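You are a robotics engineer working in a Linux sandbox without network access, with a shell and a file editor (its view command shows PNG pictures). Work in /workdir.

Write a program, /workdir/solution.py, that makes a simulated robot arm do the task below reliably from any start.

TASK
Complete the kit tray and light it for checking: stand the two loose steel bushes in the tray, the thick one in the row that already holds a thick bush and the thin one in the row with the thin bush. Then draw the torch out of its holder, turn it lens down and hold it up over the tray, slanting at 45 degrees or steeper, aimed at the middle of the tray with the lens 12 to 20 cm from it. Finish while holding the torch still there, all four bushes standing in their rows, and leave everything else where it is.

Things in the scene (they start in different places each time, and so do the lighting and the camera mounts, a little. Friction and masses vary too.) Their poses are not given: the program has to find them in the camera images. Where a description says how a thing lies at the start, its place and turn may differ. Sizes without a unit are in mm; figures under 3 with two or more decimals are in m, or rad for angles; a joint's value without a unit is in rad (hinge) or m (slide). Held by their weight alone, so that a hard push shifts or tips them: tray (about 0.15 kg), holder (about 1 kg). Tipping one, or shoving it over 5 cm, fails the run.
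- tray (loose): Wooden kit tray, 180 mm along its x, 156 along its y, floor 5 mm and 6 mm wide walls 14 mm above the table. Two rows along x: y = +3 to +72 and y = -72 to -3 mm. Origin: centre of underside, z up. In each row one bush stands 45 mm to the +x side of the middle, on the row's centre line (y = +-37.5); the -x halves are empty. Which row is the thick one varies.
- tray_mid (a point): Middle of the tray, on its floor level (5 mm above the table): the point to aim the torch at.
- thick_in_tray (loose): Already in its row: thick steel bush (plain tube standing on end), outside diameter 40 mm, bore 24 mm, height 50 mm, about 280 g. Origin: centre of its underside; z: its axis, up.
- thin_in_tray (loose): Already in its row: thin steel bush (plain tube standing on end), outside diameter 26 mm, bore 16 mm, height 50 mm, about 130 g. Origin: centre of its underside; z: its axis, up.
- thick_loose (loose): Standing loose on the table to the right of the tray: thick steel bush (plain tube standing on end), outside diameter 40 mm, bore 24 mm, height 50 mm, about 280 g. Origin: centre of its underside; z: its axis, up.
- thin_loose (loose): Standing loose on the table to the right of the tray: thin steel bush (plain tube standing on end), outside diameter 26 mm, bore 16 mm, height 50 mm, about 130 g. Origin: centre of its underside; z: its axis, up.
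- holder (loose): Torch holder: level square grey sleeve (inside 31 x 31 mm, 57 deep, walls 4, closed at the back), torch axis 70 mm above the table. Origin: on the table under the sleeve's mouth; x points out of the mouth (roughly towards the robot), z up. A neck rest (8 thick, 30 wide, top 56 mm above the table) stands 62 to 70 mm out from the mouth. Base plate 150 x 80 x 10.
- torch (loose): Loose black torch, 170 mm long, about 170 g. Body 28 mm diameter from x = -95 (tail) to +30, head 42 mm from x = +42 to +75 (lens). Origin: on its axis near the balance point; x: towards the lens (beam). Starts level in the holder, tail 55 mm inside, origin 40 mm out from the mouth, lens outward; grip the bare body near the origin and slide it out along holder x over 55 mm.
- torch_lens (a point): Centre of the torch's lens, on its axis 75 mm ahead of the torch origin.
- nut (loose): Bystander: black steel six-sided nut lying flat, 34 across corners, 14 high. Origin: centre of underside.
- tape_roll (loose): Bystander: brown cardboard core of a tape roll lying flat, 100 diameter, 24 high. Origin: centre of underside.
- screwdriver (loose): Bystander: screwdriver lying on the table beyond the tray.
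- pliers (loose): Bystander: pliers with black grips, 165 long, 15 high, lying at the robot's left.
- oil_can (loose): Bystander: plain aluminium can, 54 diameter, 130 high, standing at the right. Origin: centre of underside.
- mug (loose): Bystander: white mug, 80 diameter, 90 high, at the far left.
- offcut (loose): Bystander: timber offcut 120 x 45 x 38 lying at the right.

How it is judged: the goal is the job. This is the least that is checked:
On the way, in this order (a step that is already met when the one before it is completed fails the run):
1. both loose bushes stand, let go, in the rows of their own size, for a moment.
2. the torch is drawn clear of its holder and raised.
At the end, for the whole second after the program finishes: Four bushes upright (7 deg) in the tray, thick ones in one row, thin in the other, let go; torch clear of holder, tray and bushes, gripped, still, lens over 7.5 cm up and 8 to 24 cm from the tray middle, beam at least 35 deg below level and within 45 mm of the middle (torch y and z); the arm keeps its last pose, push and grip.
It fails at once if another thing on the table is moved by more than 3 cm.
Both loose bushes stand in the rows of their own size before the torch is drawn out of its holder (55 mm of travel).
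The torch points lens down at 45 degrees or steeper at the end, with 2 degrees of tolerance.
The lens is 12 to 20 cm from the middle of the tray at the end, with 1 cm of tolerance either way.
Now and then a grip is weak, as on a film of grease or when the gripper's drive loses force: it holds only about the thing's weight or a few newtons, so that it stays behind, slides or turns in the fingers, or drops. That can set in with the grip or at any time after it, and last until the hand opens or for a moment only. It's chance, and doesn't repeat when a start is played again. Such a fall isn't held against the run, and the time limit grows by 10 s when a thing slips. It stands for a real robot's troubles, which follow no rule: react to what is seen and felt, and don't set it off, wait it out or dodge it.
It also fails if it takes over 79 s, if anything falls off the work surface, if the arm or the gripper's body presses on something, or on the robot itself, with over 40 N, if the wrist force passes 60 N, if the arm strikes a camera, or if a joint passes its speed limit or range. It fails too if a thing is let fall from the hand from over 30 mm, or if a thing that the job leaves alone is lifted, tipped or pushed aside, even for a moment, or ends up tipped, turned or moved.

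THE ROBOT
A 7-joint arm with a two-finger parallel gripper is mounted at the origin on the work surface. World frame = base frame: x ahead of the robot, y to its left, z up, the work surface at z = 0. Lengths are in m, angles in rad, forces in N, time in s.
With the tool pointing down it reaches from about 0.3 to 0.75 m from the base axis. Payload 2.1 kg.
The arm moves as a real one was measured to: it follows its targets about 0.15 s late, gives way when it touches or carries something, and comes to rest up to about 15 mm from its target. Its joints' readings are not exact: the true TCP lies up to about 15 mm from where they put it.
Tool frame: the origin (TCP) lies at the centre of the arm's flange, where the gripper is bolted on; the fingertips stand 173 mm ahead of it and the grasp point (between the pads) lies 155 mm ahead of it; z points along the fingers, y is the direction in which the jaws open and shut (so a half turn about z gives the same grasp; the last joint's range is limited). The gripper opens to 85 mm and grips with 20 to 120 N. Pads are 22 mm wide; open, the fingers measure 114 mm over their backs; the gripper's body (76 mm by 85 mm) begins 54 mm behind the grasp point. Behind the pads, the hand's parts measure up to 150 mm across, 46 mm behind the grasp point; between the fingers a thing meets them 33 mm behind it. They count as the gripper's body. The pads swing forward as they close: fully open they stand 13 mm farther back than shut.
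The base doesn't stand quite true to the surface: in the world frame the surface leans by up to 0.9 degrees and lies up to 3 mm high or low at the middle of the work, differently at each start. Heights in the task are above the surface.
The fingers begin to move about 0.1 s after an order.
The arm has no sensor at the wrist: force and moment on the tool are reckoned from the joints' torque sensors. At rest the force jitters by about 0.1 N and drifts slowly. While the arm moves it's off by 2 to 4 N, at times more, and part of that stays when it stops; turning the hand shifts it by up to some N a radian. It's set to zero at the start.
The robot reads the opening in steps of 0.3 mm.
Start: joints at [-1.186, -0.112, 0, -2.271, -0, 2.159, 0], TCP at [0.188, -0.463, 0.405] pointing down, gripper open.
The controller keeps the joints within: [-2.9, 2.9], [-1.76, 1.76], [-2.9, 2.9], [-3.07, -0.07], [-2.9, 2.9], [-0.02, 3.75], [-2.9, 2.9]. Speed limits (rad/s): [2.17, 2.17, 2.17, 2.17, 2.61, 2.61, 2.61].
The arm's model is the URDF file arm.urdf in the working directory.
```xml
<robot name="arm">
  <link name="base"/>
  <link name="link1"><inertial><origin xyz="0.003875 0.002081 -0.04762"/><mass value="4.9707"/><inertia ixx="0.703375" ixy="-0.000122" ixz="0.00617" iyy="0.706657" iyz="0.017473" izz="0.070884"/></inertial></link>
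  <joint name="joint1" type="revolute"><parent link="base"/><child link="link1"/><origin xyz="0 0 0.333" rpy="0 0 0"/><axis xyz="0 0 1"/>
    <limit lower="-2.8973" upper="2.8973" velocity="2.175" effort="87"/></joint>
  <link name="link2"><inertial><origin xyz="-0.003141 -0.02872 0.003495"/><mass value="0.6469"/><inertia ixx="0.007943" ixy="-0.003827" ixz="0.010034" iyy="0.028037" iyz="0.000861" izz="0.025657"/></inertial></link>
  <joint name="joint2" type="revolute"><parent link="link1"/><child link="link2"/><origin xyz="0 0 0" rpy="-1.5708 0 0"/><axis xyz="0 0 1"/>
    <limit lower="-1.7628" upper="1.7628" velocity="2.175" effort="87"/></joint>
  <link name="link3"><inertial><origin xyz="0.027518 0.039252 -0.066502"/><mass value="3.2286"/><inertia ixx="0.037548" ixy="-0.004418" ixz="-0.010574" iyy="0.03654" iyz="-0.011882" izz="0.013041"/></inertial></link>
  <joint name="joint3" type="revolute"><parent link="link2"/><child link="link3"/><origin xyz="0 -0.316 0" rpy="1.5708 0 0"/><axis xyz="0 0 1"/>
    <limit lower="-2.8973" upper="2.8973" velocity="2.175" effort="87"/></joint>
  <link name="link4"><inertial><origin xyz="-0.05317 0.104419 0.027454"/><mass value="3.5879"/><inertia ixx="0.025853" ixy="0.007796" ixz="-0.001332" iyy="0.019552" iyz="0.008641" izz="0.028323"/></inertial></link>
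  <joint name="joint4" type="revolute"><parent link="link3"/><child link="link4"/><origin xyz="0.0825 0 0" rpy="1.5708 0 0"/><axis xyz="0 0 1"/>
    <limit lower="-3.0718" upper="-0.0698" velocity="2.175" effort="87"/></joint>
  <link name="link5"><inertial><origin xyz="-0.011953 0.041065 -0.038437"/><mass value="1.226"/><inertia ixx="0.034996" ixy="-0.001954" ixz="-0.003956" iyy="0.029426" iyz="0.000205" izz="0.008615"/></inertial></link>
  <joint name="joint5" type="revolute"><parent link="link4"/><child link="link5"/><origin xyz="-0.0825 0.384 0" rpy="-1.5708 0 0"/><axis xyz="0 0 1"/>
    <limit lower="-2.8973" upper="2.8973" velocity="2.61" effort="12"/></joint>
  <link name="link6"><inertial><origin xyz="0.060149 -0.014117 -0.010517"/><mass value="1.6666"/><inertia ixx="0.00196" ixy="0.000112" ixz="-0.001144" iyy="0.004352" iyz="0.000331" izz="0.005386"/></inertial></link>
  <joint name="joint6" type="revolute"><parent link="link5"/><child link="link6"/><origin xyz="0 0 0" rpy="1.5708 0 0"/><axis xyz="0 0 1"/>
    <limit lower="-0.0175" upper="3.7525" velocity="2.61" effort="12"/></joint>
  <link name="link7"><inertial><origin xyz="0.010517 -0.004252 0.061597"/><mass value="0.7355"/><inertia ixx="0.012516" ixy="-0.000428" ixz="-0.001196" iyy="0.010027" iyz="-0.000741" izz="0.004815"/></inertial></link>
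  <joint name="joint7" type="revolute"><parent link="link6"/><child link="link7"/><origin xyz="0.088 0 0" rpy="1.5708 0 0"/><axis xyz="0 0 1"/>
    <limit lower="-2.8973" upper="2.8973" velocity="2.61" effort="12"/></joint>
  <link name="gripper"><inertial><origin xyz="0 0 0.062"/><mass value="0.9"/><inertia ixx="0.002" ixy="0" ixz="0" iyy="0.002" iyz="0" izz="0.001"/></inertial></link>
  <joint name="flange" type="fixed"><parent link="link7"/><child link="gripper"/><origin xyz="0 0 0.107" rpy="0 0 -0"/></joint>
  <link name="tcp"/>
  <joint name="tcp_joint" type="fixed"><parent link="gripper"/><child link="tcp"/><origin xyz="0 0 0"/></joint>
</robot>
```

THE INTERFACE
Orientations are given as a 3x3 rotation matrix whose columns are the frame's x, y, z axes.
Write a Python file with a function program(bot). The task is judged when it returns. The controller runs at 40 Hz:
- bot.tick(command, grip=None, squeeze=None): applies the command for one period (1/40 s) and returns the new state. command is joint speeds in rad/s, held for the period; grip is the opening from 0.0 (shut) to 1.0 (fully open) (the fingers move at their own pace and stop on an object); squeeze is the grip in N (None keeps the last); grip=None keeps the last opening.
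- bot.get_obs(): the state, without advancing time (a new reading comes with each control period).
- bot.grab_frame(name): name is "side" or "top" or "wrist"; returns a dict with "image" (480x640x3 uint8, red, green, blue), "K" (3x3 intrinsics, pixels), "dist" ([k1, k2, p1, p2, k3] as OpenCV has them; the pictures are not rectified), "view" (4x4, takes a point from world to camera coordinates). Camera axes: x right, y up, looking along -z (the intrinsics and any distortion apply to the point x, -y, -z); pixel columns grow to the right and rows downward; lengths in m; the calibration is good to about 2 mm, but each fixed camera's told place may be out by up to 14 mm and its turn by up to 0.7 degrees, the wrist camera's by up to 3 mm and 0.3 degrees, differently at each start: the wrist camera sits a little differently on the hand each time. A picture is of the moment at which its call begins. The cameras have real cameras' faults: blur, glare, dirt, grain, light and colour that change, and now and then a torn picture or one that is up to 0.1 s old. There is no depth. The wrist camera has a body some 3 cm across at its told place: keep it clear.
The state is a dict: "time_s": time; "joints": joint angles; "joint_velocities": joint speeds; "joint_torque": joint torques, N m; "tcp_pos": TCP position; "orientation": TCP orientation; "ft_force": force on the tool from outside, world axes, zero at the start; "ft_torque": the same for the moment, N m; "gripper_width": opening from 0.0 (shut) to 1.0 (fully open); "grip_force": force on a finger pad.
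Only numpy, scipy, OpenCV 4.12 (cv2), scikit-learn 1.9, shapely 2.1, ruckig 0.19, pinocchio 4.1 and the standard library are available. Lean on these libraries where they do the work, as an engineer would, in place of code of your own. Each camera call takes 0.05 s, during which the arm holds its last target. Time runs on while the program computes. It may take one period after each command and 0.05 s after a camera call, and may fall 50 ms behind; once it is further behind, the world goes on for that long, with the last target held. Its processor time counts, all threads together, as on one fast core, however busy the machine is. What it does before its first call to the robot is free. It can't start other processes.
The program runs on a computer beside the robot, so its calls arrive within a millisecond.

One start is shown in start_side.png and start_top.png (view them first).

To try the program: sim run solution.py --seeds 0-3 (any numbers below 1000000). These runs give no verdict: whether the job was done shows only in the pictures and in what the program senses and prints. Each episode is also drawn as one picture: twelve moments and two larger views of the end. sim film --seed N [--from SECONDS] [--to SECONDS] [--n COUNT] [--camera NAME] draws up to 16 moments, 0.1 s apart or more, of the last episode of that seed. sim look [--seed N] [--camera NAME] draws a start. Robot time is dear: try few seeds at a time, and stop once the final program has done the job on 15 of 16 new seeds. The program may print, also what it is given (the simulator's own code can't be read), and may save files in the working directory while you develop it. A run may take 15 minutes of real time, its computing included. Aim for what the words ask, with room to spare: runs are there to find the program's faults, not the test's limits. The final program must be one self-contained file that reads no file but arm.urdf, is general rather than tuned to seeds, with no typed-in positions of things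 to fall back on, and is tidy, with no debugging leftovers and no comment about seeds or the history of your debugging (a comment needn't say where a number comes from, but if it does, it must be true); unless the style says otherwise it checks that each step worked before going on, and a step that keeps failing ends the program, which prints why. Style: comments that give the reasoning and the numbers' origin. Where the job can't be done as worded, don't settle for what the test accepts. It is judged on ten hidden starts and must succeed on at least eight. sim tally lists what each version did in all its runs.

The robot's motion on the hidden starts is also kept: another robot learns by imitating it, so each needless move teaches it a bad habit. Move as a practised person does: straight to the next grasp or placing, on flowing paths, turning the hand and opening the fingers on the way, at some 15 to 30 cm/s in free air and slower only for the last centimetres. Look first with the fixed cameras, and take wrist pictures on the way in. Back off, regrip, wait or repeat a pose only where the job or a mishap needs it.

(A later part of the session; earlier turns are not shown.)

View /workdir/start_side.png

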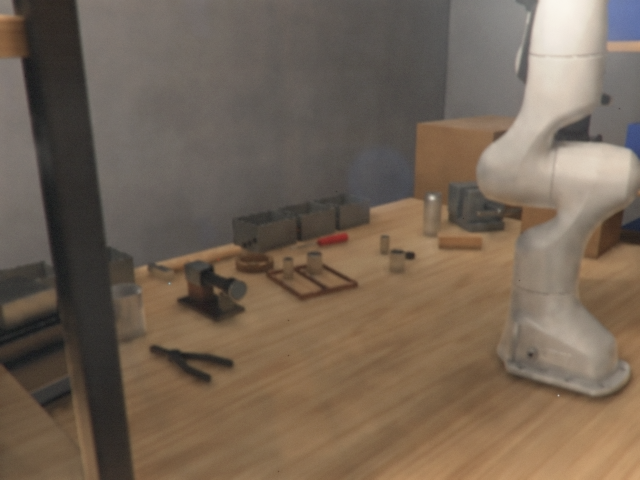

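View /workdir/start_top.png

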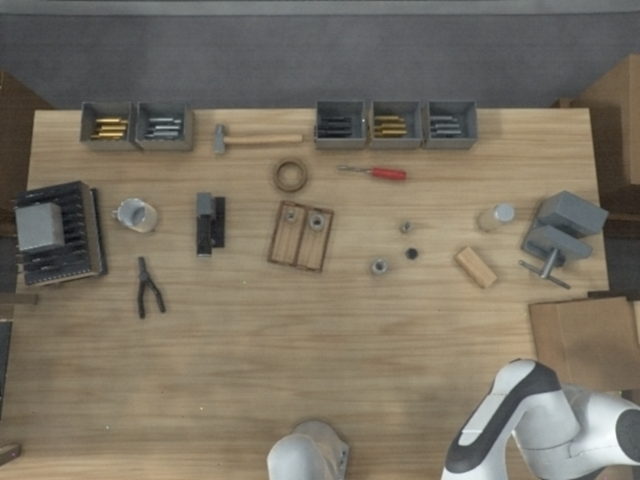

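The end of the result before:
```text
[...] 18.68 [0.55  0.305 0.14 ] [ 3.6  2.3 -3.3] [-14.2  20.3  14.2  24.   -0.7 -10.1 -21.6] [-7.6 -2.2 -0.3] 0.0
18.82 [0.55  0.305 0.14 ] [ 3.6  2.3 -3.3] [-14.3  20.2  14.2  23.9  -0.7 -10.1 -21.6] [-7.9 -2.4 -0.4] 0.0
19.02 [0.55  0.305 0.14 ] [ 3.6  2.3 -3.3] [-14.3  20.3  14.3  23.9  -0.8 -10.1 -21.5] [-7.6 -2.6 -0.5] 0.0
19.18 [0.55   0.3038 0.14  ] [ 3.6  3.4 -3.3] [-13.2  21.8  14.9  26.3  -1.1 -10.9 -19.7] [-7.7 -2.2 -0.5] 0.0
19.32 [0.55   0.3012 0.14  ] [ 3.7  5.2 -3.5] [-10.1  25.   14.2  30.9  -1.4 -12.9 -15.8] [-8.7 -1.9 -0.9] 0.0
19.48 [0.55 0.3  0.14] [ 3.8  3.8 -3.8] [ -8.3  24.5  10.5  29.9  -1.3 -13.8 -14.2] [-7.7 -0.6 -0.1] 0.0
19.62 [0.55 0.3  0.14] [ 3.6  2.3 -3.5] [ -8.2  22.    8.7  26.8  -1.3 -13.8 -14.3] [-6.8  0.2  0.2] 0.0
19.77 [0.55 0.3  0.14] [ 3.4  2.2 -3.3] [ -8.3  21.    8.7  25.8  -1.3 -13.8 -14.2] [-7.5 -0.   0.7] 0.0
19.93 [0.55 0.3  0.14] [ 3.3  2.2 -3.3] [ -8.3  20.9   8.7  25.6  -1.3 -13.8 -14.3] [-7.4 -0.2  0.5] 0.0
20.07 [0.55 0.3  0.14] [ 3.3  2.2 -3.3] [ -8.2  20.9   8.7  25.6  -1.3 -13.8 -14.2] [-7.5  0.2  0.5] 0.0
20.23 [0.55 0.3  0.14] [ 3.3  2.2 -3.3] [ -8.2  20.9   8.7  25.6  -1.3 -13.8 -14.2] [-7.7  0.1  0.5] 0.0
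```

View /tmp/a.png

View /tmp/b.png

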